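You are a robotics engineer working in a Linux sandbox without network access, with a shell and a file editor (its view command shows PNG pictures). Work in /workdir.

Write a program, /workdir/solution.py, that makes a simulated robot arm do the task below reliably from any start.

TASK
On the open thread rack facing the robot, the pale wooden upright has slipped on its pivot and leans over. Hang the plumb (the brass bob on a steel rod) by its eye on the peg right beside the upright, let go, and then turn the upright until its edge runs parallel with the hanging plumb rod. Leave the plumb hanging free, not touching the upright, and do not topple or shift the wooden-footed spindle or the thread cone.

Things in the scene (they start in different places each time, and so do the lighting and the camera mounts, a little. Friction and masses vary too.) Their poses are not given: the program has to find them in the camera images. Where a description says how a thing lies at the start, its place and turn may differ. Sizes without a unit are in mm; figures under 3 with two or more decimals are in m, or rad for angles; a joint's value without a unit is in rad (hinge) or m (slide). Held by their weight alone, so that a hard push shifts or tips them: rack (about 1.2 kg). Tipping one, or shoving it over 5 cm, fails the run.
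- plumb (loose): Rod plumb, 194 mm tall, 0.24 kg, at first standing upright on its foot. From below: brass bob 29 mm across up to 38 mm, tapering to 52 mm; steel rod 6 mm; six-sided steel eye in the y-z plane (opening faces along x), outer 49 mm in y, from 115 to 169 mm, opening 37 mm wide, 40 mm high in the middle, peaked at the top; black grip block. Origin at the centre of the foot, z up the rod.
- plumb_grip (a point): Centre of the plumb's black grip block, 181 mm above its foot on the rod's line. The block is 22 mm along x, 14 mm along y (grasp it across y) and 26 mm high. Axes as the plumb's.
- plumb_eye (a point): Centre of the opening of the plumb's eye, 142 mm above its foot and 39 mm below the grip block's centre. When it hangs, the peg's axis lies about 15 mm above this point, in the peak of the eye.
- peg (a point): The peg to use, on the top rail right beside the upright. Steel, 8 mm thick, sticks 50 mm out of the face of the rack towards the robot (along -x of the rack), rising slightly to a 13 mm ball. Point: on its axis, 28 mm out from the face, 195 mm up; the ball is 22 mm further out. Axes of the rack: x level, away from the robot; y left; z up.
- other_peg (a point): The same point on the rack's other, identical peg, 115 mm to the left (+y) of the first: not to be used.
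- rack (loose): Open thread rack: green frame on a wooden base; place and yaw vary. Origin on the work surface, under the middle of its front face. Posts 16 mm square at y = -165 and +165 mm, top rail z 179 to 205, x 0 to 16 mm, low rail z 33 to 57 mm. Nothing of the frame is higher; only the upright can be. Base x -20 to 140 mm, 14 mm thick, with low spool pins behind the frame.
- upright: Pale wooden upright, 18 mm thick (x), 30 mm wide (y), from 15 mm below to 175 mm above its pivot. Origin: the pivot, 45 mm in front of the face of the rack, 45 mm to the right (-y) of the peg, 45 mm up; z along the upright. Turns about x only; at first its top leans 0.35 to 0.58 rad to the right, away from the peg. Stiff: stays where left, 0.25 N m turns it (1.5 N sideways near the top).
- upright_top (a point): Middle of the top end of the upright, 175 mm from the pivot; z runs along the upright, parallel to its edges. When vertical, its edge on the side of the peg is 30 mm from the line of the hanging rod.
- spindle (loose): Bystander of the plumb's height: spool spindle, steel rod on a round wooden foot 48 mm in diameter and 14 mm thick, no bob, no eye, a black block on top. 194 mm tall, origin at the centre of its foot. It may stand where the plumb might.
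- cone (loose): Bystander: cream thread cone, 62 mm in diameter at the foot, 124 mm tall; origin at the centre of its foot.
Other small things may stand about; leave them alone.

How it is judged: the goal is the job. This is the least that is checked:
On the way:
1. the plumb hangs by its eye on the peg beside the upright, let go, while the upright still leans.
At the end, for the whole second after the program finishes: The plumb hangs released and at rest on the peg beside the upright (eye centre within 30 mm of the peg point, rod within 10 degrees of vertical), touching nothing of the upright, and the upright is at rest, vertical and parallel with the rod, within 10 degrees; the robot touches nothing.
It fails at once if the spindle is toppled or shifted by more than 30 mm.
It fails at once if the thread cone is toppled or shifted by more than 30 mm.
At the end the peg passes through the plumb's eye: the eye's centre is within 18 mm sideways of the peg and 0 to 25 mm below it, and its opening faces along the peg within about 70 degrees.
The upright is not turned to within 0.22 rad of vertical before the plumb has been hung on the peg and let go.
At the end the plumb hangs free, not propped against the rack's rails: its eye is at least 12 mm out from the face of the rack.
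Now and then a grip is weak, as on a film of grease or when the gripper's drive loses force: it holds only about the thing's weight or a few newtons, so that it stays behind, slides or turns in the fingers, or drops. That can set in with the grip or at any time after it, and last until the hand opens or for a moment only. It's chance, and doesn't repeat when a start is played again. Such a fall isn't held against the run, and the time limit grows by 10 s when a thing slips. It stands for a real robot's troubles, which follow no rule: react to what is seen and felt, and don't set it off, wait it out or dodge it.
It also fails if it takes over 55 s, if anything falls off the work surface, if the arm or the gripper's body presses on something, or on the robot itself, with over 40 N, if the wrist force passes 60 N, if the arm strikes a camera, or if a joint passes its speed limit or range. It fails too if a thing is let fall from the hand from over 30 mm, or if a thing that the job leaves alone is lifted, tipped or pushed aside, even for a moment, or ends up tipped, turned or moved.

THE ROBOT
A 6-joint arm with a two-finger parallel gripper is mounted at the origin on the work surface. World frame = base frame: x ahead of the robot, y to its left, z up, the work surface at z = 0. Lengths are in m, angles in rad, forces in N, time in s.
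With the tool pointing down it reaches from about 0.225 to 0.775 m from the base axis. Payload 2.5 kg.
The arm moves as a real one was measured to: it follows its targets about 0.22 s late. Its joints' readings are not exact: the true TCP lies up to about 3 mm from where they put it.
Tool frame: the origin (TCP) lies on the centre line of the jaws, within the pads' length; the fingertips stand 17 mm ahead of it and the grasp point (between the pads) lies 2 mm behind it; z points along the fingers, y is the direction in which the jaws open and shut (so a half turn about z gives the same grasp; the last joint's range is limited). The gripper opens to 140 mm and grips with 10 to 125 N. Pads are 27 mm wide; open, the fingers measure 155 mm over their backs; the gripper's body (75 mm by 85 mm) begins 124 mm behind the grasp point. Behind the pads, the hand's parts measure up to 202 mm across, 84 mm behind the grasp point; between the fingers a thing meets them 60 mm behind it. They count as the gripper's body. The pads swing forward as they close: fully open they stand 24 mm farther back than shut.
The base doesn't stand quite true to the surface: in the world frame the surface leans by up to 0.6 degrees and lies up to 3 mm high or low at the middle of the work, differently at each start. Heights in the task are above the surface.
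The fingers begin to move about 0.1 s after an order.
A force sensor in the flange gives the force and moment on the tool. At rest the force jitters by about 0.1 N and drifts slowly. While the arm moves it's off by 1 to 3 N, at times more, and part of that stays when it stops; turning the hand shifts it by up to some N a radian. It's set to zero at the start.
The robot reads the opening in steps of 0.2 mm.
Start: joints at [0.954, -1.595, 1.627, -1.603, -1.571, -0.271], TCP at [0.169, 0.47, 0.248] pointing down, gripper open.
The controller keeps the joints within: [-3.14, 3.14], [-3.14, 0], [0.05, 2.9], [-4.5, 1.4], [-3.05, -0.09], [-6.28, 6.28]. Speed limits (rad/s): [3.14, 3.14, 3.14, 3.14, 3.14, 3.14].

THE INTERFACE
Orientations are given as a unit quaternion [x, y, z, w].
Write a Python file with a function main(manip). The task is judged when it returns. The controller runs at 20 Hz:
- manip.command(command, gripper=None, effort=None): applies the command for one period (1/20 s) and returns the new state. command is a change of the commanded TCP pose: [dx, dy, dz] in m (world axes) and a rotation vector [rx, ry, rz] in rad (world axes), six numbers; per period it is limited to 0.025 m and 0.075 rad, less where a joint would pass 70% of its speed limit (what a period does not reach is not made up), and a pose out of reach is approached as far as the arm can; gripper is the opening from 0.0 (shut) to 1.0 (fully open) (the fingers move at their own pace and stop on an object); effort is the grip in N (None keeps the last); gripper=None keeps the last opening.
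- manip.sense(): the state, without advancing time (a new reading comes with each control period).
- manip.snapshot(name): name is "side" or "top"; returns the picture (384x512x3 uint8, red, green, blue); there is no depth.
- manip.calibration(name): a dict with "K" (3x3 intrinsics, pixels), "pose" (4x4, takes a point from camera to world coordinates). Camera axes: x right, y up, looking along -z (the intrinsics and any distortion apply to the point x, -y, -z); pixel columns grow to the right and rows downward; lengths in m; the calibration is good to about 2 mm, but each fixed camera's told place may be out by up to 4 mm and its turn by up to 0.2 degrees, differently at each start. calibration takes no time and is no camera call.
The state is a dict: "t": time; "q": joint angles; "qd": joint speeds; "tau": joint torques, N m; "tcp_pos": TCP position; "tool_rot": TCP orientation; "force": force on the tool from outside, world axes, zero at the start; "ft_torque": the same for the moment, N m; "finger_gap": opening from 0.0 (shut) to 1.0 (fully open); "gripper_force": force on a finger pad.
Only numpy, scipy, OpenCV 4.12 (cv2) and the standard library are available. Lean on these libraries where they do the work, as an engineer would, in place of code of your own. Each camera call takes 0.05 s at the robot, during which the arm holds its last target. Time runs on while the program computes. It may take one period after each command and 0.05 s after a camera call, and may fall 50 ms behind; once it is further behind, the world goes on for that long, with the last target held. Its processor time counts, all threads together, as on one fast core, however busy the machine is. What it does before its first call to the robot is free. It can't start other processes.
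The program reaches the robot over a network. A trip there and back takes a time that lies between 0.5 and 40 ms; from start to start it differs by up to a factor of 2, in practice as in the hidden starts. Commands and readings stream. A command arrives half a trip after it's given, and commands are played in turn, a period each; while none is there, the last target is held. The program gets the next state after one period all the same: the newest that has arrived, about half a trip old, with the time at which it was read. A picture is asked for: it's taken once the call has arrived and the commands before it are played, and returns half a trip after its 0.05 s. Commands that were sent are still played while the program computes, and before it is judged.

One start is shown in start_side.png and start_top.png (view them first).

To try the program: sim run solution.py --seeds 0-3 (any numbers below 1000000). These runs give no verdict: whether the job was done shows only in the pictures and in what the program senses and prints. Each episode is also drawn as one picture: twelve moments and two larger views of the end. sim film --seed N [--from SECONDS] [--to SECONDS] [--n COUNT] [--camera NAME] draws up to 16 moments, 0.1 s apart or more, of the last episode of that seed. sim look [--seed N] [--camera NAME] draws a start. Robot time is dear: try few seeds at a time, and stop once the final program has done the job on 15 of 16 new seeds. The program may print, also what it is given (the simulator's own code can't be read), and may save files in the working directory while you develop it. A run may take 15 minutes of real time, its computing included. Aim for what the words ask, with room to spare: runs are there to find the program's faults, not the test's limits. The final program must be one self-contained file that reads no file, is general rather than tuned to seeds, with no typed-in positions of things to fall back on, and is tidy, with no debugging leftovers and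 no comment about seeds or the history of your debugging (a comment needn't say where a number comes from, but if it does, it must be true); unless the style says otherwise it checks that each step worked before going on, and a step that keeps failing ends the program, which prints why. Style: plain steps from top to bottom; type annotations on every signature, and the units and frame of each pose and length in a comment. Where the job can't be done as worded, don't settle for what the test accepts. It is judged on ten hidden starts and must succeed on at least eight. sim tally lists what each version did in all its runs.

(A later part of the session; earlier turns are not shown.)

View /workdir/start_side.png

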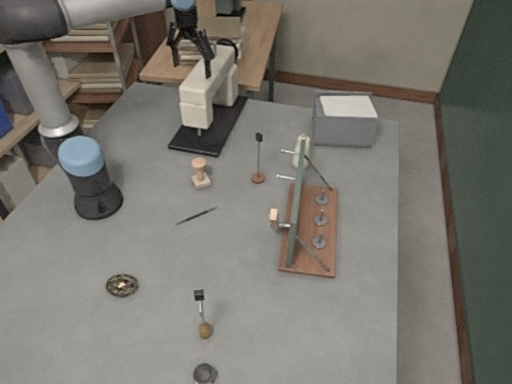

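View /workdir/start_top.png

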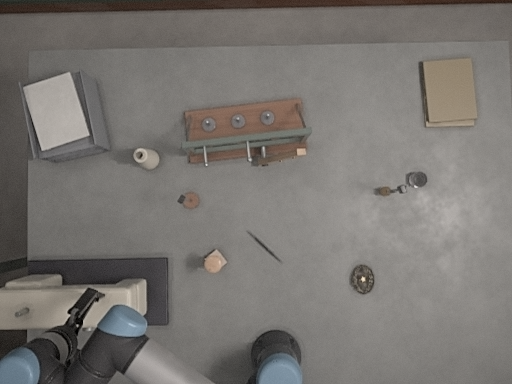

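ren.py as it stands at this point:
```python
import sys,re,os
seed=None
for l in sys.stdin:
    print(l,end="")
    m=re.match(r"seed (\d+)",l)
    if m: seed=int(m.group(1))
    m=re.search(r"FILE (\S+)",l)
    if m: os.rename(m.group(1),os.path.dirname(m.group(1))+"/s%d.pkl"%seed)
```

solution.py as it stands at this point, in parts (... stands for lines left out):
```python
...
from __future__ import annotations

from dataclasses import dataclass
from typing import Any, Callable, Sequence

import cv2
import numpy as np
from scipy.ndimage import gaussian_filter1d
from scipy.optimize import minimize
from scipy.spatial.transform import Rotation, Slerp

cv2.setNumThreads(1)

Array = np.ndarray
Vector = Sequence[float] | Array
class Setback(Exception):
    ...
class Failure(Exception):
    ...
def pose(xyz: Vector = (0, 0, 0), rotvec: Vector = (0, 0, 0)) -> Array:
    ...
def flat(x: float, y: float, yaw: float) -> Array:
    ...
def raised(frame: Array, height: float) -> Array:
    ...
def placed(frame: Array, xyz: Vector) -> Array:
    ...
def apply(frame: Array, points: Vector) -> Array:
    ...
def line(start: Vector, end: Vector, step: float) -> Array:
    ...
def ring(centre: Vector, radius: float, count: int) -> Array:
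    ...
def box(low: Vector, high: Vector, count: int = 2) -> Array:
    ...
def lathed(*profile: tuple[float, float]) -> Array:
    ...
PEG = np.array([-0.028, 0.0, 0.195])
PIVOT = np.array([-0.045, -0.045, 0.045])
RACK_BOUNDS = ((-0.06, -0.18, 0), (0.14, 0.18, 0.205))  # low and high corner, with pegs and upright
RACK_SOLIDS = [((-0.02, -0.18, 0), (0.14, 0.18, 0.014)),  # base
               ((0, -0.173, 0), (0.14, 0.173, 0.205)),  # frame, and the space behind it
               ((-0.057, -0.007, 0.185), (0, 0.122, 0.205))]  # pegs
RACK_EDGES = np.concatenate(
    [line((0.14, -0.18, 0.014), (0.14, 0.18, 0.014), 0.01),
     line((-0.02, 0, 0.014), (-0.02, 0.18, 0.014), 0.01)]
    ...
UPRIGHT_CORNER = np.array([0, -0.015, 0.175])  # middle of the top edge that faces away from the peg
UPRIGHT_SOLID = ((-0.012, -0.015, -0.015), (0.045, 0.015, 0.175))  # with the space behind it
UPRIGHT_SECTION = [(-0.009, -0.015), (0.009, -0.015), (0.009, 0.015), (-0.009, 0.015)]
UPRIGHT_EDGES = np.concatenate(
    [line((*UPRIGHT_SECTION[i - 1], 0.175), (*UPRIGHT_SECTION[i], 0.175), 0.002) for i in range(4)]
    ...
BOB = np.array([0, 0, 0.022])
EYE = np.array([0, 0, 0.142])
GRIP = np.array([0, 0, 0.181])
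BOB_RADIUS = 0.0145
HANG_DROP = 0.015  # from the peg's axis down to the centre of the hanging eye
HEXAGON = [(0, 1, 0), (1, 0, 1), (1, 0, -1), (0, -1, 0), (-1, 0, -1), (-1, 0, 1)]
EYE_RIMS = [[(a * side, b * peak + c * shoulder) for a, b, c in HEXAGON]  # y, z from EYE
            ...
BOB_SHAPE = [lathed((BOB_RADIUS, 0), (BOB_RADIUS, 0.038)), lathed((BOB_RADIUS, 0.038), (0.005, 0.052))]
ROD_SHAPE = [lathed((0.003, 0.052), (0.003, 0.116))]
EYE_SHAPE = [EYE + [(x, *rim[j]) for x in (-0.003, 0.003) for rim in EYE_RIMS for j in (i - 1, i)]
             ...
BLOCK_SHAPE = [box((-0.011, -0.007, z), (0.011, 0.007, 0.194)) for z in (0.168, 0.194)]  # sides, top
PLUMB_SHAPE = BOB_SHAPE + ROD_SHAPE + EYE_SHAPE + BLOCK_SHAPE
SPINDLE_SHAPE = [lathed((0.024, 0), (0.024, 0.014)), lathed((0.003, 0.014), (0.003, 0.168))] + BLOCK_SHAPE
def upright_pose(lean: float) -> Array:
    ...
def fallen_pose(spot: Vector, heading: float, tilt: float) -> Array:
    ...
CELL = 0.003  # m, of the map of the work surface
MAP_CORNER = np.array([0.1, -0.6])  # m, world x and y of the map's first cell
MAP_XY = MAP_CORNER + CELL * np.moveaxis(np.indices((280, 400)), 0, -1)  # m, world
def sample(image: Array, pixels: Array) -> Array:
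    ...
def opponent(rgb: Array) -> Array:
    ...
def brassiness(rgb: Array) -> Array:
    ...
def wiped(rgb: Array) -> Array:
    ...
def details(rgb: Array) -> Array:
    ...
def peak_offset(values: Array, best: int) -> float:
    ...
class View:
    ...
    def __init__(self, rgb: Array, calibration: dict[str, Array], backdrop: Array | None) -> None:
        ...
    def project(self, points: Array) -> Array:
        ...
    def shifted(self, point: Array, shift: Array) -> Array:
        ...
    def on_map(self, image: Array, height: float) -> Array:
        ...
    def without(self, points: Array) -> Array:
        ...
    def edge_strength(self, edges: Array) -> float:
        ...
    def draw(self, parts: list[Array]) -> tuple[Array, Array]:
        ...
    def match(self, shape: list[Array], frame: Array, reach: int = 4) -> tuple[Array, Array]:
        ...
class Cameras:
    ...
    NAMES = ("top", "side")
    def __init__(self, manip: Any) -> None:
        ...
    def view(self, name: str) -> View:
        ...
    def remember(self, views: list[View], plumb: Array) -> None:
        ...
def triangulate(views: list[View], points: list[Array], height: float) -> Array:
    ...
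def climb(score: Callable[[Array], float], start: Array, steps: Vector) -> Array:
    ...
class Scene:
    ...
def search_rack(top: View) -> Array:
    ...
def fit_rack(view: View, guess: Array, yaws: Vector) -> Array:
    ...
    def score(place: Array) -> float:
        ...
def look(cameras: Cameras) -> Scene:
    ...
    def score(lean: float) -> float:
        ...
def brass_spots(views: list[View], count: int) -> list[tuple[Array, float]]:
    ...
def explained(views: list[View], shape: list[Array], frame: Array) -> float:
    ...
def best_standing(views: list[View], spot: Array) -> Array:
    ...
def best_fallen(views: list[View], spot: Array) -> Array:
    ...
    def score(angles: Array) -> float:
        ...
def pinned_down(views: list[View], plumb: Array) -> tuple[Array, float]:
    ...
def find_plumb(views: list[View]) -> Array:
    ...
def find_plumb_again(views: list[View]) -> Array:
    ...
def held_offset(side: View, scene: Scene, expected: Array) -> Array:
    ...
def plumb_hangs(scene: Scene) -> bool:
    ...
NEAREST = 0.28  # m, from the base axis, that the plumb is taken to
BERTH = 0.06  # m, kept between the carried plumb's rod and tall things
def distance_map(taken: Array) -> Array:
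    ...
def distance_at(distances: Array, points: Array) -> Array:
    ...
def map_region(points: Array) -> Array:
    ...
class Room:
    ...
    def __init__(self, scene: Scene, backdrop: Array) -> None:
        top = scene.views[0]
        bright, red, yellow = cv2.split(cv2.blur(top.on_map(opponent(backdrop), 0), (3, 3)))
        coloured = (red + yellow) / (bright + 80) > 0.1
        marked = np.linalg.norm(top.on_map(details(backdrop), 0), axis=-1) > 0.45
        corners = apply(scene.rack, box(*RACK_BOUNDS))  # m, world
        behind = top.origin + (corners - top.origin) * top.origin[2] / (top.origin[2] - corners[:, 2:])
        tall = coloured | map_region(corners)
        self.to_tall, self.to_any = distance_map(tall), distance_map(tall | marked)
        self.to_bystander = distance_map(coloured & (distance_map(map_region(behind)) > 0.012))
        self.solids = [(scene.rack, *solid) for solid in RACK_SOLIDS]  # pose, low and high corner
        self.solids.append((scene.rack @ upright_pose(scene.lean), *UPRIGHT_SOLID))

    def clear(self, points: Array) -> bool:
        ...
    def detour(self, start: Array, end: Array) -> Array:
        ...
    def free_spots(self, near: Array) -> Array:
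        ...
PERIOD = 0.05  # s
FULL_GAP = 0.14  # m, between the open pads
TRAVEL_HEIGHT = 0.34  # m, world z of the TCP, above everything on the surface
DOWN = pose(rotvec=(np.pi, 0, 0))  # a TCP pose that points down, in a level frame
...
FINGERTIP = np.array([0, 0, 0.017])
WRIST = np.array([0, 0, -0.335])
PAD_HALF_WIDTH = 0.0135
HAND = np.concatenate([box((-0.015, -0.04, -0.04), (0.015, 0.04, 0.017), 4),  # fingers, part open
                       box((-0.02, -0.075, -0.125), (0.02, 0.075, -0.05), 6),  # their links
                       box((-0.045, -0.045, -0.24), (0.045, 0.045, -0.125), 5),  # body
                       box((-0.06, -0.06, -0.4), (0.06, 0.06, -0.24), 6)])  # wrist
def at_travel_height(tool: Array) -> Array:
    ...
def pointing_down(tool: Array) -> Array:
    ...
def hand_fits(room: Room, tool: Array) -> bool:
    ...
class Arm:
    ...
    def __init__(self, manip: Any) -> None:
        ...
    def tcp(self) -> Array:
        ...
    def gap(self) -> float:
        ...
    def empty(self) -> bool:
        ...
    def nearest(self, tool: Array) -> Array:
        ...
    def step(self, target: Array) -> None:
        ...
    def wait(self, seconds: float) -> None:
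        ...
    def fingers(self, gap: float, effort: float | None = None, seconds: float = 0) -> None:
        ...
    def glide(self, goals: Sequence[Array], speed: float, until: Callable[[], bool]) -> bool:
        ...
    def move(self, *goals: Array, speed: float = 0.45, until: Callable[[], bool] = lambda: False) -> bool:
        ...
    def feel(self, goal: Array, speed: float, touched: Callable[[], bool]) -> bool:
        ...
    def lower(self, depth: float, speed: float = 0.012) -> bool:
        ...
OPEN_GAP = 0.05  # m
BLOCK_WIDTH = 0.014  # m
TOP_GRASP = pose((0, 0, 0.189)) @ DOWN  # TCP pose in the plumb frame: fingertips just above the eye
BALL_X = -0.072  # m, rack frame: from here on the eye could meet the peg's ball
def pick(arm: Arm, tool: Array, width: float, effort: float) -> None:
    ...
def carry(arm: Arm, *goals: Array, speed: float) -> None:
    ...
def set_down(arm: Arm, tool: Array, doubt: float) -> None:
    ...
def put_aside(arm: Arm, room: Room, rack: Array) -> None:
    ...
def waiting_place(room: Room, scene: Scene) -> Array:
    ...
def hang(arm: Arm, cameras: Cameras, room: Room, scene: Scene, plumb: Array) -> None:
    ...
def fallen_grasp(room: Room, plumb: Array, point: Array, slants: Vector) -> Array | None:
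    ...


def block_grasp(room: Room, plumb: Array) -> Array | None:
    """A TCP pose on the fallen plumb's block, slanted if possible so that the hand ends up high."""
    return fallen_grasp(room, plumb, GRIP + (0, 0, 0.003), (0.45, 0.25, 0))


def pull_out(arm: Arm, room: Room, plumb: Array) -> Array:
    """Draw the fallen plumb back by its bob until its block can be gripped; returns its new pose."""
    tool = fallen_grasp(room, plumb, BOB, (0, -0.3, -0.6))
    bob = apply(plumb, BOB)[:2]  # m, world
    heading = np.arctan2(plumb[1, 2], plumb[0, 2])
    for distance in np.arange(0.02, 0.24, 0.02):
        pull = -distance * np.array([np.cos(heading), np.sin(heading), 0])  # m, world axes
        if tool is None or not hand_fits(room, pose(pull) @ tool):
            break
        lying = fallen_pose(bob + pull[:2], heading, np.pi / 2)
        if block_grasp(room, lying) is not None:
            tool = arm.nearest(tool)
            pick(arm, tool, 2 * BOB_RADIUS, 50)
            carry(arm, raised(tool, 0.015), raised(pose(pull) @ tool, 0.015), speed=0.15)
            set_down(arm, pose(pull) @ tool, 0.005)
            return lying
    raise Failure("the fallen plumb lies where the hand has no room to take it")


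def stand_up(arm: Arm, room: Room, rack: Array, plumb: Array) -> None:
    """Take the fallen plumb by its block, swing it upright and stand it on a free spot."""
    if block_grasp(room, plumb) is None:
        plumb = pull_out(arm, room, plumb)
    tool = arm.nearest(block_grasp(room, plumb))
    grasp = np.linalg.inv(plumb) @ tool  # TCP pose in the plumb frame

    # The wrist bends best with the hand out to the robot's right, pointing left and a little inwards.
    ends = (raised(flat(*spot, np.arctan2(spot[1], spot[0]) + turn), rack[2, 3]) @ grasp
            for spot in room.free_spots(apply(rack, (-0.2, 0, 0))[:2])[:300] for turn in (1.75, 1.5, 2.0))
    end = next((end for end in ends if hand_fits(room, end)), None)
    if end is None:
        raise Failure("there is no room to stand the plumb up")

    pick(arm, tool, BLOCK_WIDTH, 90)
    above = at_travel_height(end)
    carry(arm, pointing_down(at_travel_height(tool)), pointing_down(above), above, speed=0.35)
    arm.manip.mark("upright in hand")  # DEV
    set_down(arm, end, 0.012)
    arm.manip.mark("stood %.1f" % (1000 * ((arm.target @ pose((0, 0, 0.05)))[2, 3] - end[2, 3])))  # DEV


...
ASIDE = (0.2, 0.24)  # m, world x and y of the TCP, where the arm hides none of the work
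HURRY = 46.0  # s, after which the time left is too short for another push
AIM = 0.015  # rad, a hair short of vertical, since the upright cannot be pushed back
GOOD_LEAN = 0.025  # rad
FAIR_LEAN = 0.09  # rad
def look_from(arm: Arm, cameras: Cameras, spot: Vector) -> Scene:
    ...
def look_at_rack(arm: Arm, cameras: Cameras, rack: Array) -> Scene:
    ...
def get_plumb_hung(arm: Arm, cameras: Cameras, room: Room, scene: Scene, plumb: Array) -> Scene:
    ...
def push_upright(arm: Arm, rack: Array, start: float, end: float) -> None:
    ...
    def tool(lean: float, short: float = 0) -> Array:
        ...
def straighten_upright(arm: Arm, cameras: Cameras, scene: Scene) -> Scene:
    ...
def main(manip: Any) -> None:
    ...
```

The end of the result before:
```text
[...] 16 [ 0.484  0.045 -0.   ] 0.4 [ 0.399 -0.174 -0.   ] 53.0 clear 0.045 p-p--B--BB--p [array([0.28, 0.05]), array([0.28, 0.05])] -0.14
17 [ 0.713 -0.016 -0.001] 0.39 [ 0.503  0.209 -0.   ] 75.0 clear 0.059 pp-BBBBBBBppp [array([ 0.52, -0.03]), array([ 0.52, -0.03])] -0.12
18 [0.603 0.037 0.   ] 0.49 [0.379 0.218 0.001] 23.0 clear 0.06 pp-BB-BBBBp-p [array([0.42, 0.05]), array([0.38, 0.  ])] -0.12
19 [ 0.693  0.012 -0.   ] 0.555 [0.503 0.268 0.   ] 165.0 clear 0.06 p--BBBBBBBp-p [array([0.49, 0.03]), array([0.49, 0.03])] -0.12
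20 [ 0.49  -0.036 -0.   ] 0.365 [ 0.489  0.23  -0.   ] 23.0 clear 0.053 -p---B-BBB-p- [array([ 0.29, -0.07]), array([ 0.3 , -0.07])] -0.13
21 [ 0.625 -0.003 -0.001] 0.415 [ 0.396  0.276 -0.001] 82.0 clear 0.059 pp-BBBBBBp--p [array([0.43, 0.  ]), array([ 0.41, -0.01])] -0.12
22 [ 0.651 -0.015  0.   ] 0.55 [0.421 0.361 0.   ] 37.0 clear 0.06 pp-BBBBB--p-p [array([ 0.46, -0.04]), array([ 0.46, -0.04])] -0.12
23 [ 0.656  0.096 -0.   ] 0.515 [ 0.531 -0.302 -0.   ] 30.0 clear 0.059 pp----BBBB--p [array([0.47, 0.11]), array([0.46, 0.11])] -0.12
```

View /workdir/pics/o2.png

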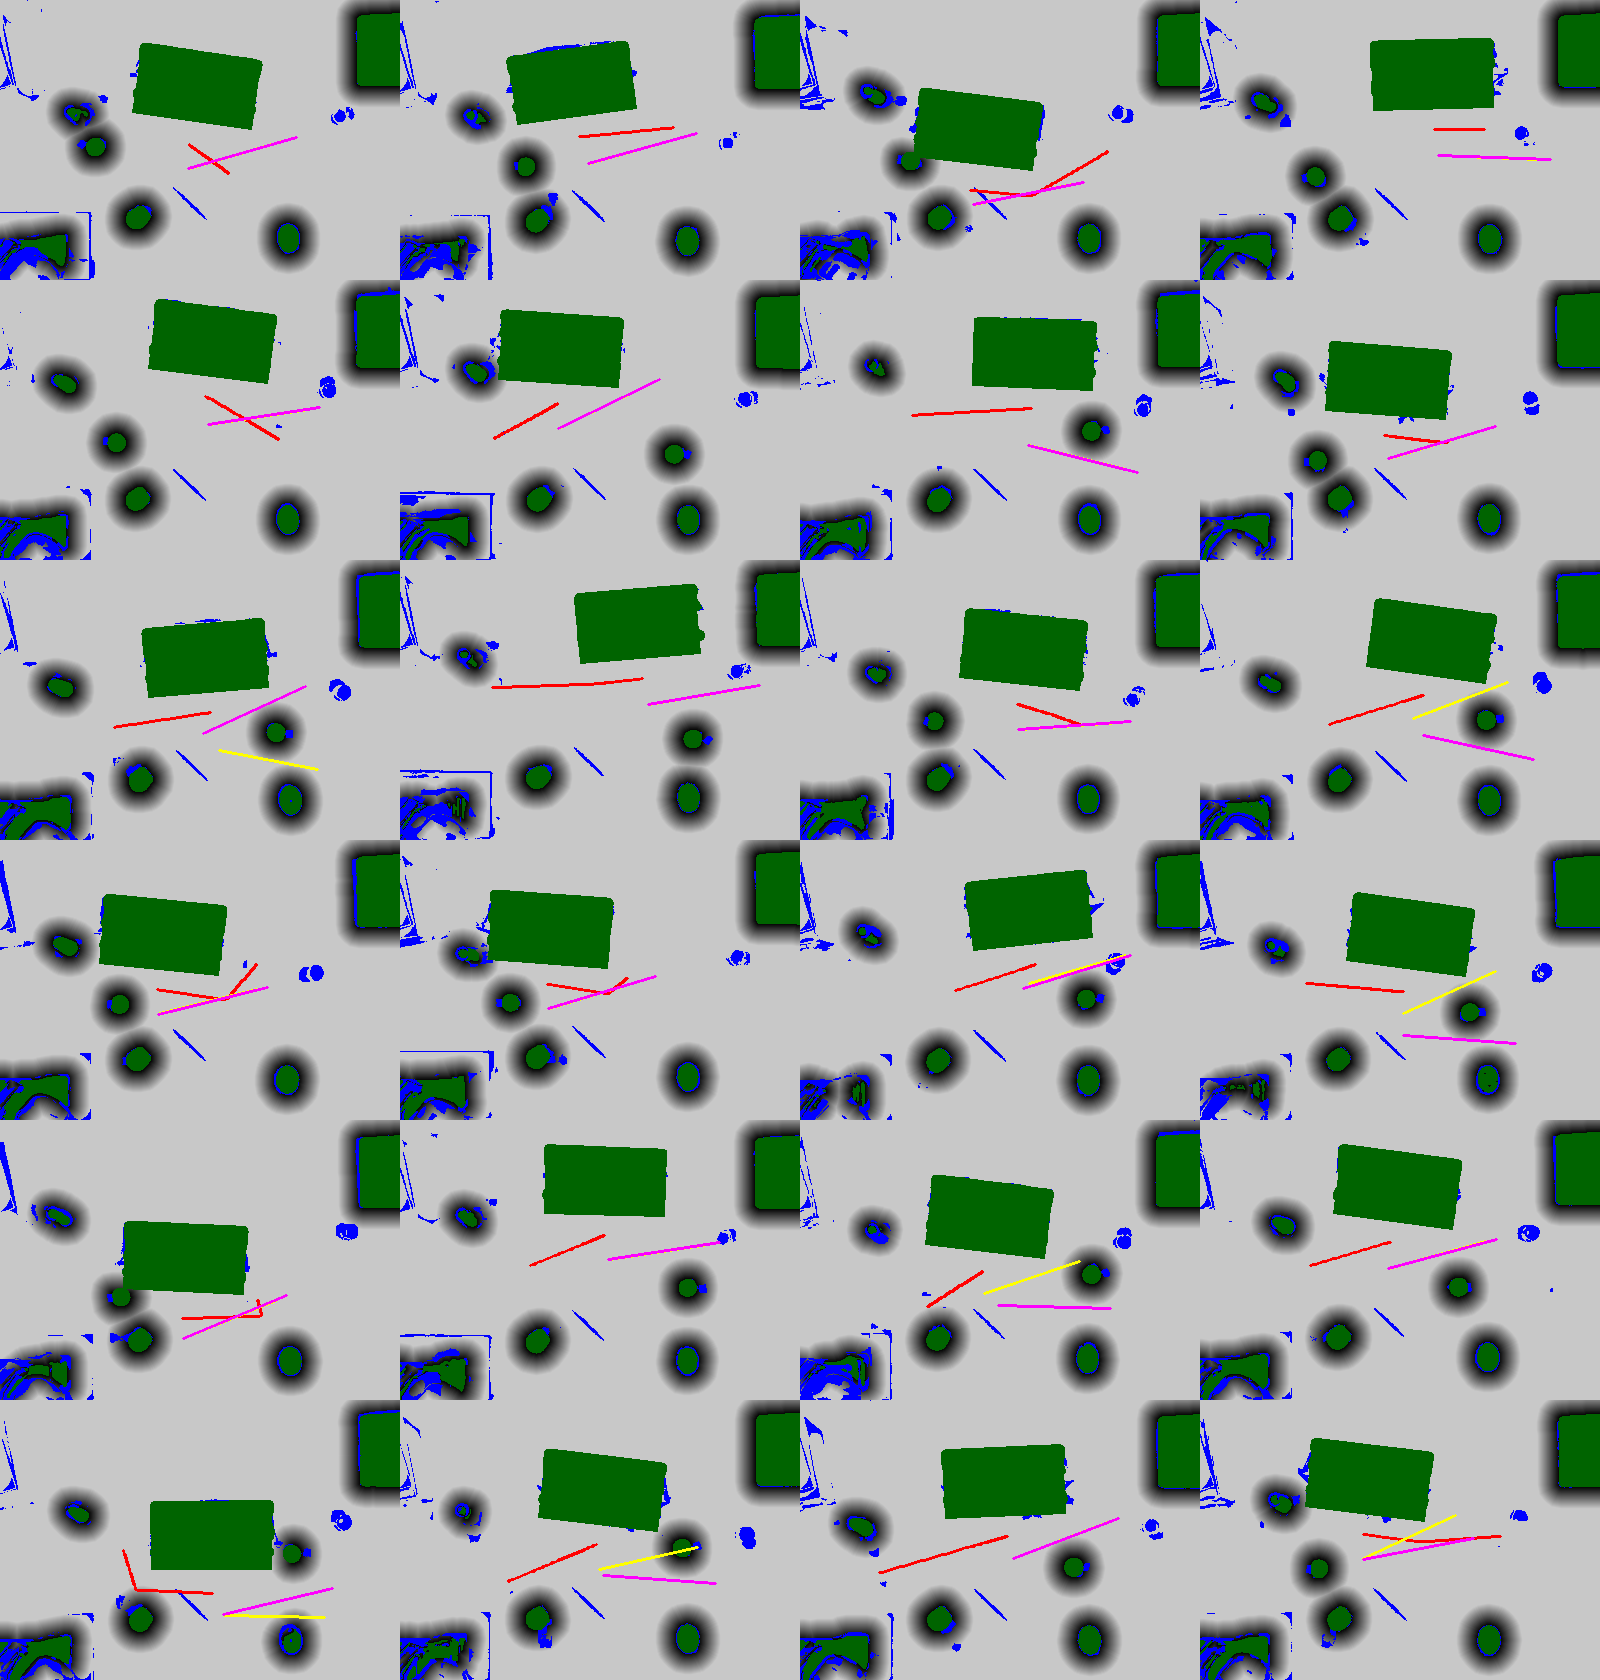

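```bash
cd /workdir; python3 - <<'E'
s=open("solution.py").read()
def rep(a,b,n=1):
    global s
    assert s.count(a)==n,(a,s.count(a))
    s=s.replace(a,b)
def between(a,b,new):
    global s
    i=s.index(a);j=s.index(b,i);s=s[:i]+new+s[j:]
rep("import gaussian_filter1d","import binary_propagation, gaussian_filter1d")
rep('''        coloured = (red + yellow) / (bright + 80) > 0.1
''','''        warmth = (red + yellow) / (bright + 80)
        coloured = binary_propagation(warmth > 0.1, mask=warmth > 0.055)
''')
between("def pull_out(","def stand_up",'''def pull_out(arm: Arm, room: Room, rack: Array, plumb: Array) -> Array:
    """Draw the fallen plumb by its bob until its block can be gripped; returns its new pose."""
    tool = fallen_grasp(room, plumb, BOB, (0, -0.3, -0.6))
    bob = apply(plumb, BOB)[:2]  # m, world
    heading = np.arctan2(plumb[1, 2], plumb[0, 2])
    for forward in (flat(0, 0, heading)[:3, 0], rack[:3, 0]):  # back along the rod, or away from the rack
        for pull in -np.arange(0.02, 0.24, 0.02)[:, None] * forward:  # m, world axes
            if tool is None or not hand_fits(room, pose(pull) @ tool):
                break
            lying = fallen_pose(bob + pull[:2], heading, np.pi / 2)
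            if block_grasp(room, lying) is not None:
                tool = arm.nearest(tool)
                pick(arm, tool, 2 * BOB_RADIUS, 50)
                carry(arm, raised(tool, 0.012), raised(pose(pull) @ tool, 0.012), speed=0.15)
                set_down(arm, pose(pull) @ tool, 0.006)
                return lying
    raise Failure("the fallen plumb lies where the hand has no room to take it")


''')
rep("pull_out(arm, room, plumb)","pull_out(arm, room, rack, plumb)")
open("solution.py","w").write(s)
E
sed -i 's/A(),room,f/A(),room,sc.rack,f/' t6.py; OPENBLAS_NUM_THREADS=1 python3 t6.py | cut -c1-140
cat > dev_fall.py <<'E'
import sys; sys.path.insert(0,"/workdir")
import solution as S,harness,numpy as np
real=S.hang;first=[True]
def tipped(arm,cameras,room,scene,plumb):
    if not first[0]: return real(arm,cameras,room,scene,plumb)
    first[0]=False
    x=scene.rack[0,3]; head={0.634:-2.0,0.672:0.25,0.508:-2.4,0.71:1.6}
    h=head[min(head,key=lambda k:abs(k-x))]
    S.pick(arm,arm.nearest(plumb@S.TOP_GRASP),S.BLOCK_WIDTH,50)
    w=S.apply(scene.rack,S.waiting_place(room,scene))
    st=S.placed(arm.target,(*w[:2],.21));via=room.detour(plumb[:2,3],w[:2])
    S.carry(arm,S.raised(arm.target,.02),S.placed(st,(*via,.21)),st,speed=.35)
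    foot=np.r_[w[:2],scene.rack[2,3]+.012]
    S.carry(arm,S.pose(foot,np.array([-np.sin(h),np.cos(h),0])*(.36 if abs(h)<1 else .45))@S.pose(-foot)@S.raised(st,-.009),speed=.3)
    arm.fingers(.09,10,.6)
    raise S.Setback("TEST: tipped over")
S.hang=tipped
def main(m): harness.run(S.main,m)
E
time sim run dev_fall.py --seeds 0,3 | python3 ren.py | grep -v -e FILE -e printed
```

View /workdir/pics/o2.png

```text
0 [ 0.634  0.014 -0.   ] 0.44 [ 0.421 -0.086  0.   ] 23.0 clear 0.071 pppBBBBBBBppp [array([0.43, 0.03]), array([0.43, 0.03])] -0.13
1 [ 0.649  0.076 -0.002] 0.405 [ 0.557 -0.22  -0.002] 23.0 clear 0.059 ppp---BBBBppp [array([0.45, 0.03]), array([0.45, 0.03])] -0.12
2 [0.508 0.072 0.   ] 0.385 [ 0.484 -0.323 -0.   ] 0.0 clear 0.063 --p-p-BBBB--- [array([0.31, 0.06]), array([0.31, 0.06])] -0.14
3 [ 0.672 -0.099 -0.   ] 0.42 [ 0.551 -0.253 -0.   ] 158.0 clear 0.059 pp-BBBBBBBppp [array([ 0.47, -0.12]), array([ 0.47, -0.12])] -0.12
4 [ 0.71  -0.033 -0.001] 0.48 [ 0.462 -0.236 -0.   ] 158.0 clear 0.06 pp-BBBBBBBppp [array([ 0.51, -0.03]), array([ 0.51, -0.03])] -0.12
5 [0.689 0.118 0.   ] 0.36 [0.465 0.317 0.001] 60.0 clear 0.059 pp-BBBBBBBppp [array([0.5 , 0.12]), array([0.5 , 0.12])] -0.12
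6 [ 0.674 -0.1    0.   ] 0.445 [0.534 0.262 0.001] 23.0 clear 0.059 pp-BBBBB-pppp [array([ 0.44, -0.09]), array([ 0.44, -0.09])] -0.12
7 [0.593 0.038 0.   ] 0.57 [ 0.451 -0.143  0.   ] 75.0 clear 0.059 pp----BBBB--p [array([0.4 , 0.03]), array([0.4 , 0.03])] -0.12
8 [ 0.601 -0.023 -0.   ] 0.49 [ 0.438  0.255 -0.   ] 150.0 clear 0.059 pp-BBBBB--ppp [array([ 0.37, -0.06]), array([ 0.42, -0.01])] -0.12
9 [ 0.703 -0.118  0.   ] 0.515 [0.557 0.323 0.   ] 37.0 clear 0.059 pp-BBBB--Bppp [array([ 0.51, -0.15]), array([ 0.51, -0.15])] -0.12
10 [ 0.626 -0.066  0.   ] 0.555 [ 0.445 -0.242  0.001] 120.0 clear 0.06 pp-BBBBBBBppp [array([ 0.43, -0.06]), array([ 0.43, -0.06])] -0.12
11 [ 0.653 -0.088 -0.001] 0.47 [ 0.447  0.21  -0.   ] 82.0 clear 0.06 pp-BBBBB-pppp [array([ 0.46, -0.04]), array([ 0.4 , -0.07])] -0.12
12 [ 0.61   0.115 -0.   ] 0.39 [ 0.566 -0.17  -0.   ] 112.0 clear 0.059 -p-p---BBB--- [array([0.42, 0.12]), array([0.42, 0.12])] -0.12
13 [ 0.627  0.15  -0.   ] 0.46 [ 0.525 -0.082  0.   ] 0.0 clear 0.058 -p-p---BBB--- [array([0.43, 0.15]), array([0.43, 0.15])] -0.12
14 [ 0.686 -0.094 -0.001] 0.41 [ 0.488  0.132 -0.001] 53.0 clear 0.06 pp-BBBBp-pppp [array([ 0.52, -0.09]), array([ 0.49, -0.07])] -0.12
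15 [ 0.613 -0.028 -0.001] 0.565 [ 0.51  0.28 -0.  ] 120.0 clear 0.069 pp-BBBBB-pppp [array([ 0.44, -0.01]), array([ 0.35, -0.01])] -0.13
16 [ 0.484  0.045 -0.   ] 0.4 [ 0.399 -0.174 -0.   ] 53.0 clear 0.045 p-p-pp--BBpp- [array([0.28, 0.05]), array([0.28, 0.05])] -0.14
17 [ 0.713 -0.016 -0.001] 0.39 [ 0.503  0.209 -0.   ] 75.0 clear 0.059 pp-BBBBBBBppp [array([ 0.52, -0.03]), array([ 0.52, -0.03])] -0.12
18 [0.603 0.037 0.   ] 0.49 [0.379 0.218 0.001] 23.0 clear 0.06 pp-B--BBBB--p [array([0.42, 0.05]), array([0.37, 0.  ])] -0.12
19 [ 0.693  0.012 -0.   ] 0.555 [0.503 0.268 0.   ] 165.0 clear 0.06 pp-BBBBBBBppp [array([0.49, 0.03]), array([0.49, 0.03])] -0.12
20 [ 0.49  -0.036 -0.   ] 0.365 [ 0.489  0.23  -0.   ] 23.0 clear 0.054 -p--pB-BBBpp- [array([ 0.3 , -0.07]), array([ 0.3 , -0.07])] -0.13
21 [ 0.625 -0.003 -0.001] 0.415 [ 0.396  0.276 -0.001] 82.0 clear 0.059 pp-BBBBBBpppp [array([0.43, 0.  ]), array([0.4, 0. ])] -0.12
22 [ 0.651 -0.015  0.   ] 0.55 [0.421 0.361 0.   ] 37.0 clear 0.06 pp-BBBBB-pppp [array([ 0.46, -0.04]), array([ 0.45, -0.03])] -0.12
23 [ 0.656  0.096 -0.   ] 0.515 [ 0.531 -0.302 -0.   ] 30.0 clear 0.059 pp----BBBB--p [array([0.47, 0.11]), array([0.46, 0.11])] -0.12
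seed 0: ran (31.13 s, 2.0 s of it while the program computed)
  peaks (forces smoothed over 0.04 s; joint_speed as a share of its limit): {'wrist_N': 17.41, 'joint_speed': 0.63}
    9.4 s: TEST: tipped over
    hangs 0.0 [-3.41  4.  ]
    again [ 0.478 -0.006] [146.74258095260092, 297.35280494269597] 61.9549668740144 [[-0.539 -0.839  0.071]
     [ 0.49   0.005  0.013]]
    21.60 upright in hand [0.4331 0.034  0.3396] [  0.5 -10.8 -10.8] gap 6.4 gf 91
    26.00 stood 6.0 [ 0.4462 -0.0104  0.2089] [  0.2 -10.5  -7.9] gap 50.1 gf 0
    hangs 0.1 [-4.  4.]
    again [0.424 0.051] [204.47230386619492, 225.06046350435275] 4.89687099650384 [[-0.336  0.924  0.183]
     [ 0.436  0.025  0.016]]
    Stopped: the plumb is lost from sight
seed 3: ran (46.82 s, 2.76 s of it while the program computed)
  peaks (forces smoothed over 0.04 s; joint_speed as a share of its limit): {'wrist_N': 9.38, 'joint_speed': 0.58}
    10.5 s: TEST: tipped over
    hangs 3.7 [4.   2.16]
    again [ 0.55  -0.102] [244.68450562758102, 186.3248648061155] 37.21192575895856 [[ 0.     0.     1.   ]
     [ 0.55  -0.108 -0.   ]]
    20.68 stage [ 0.5613 -0.0959  0.2417] [-3.3 -1.2 -2.3] gap 11.5 gf 50
    held [54.5 40.2 18.4] [-0.04  0.11]
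    offset [-0.1 -0.2 -0.2]
    23.59 threaded False [ 0.6529 -0.0949  0.2419] [-3.2 -0.8 -2.9] gap 11.5 gf 50
    25.49 lowered 12.9 [ 0.655  -0.0947  0.2289] [-2.8  1.9 -0. ] gap 11.5 gf 50
    hangs 71.2 [-1.02  2.1 ]
    28.66 hung [ 0.2806 -0.095   0.34  ] [-2.8 -1.4 -0.4] gap 40.0 gf 0
    32.26 push [ 0.6381 -0.25    0.1937] [-0.7  0.2 -0.6] gap 5.0 gf 0
    34.46 pushed [ 0.6377 -0.1719  0.2235] [-0.4 -1.1 -1.8] gap 5.0 gf 1
    lean 0.415 0.015 0.040 [ 0.1  0.2 -0. ]
    40.98 push [ 0.6378 -0.1834  0.2233] [-0.4  0.2 -0.1] gap 5.0 gf 0
    42.08 pushed [ 0.6377 -0.1649  0.2241] [-0.2 -2.2 -1.9] gap 5.0 gf 1
    lean 0.015 -0.025 0.000 [ 0.1  0.1 -0. ]
    hangs 71.5 [-1.    2.16]
    Done: the plumb hangs, and the upright leans by 0.0 degrees
seed 0 drawn, picture: /workdir/pics/film_43_0.png
seed 3 drawn, picture: /workdir/pics/film_43_3.png
2 run

real	1m41.025s
user	0m0.103s
sys	0m0.008s
```

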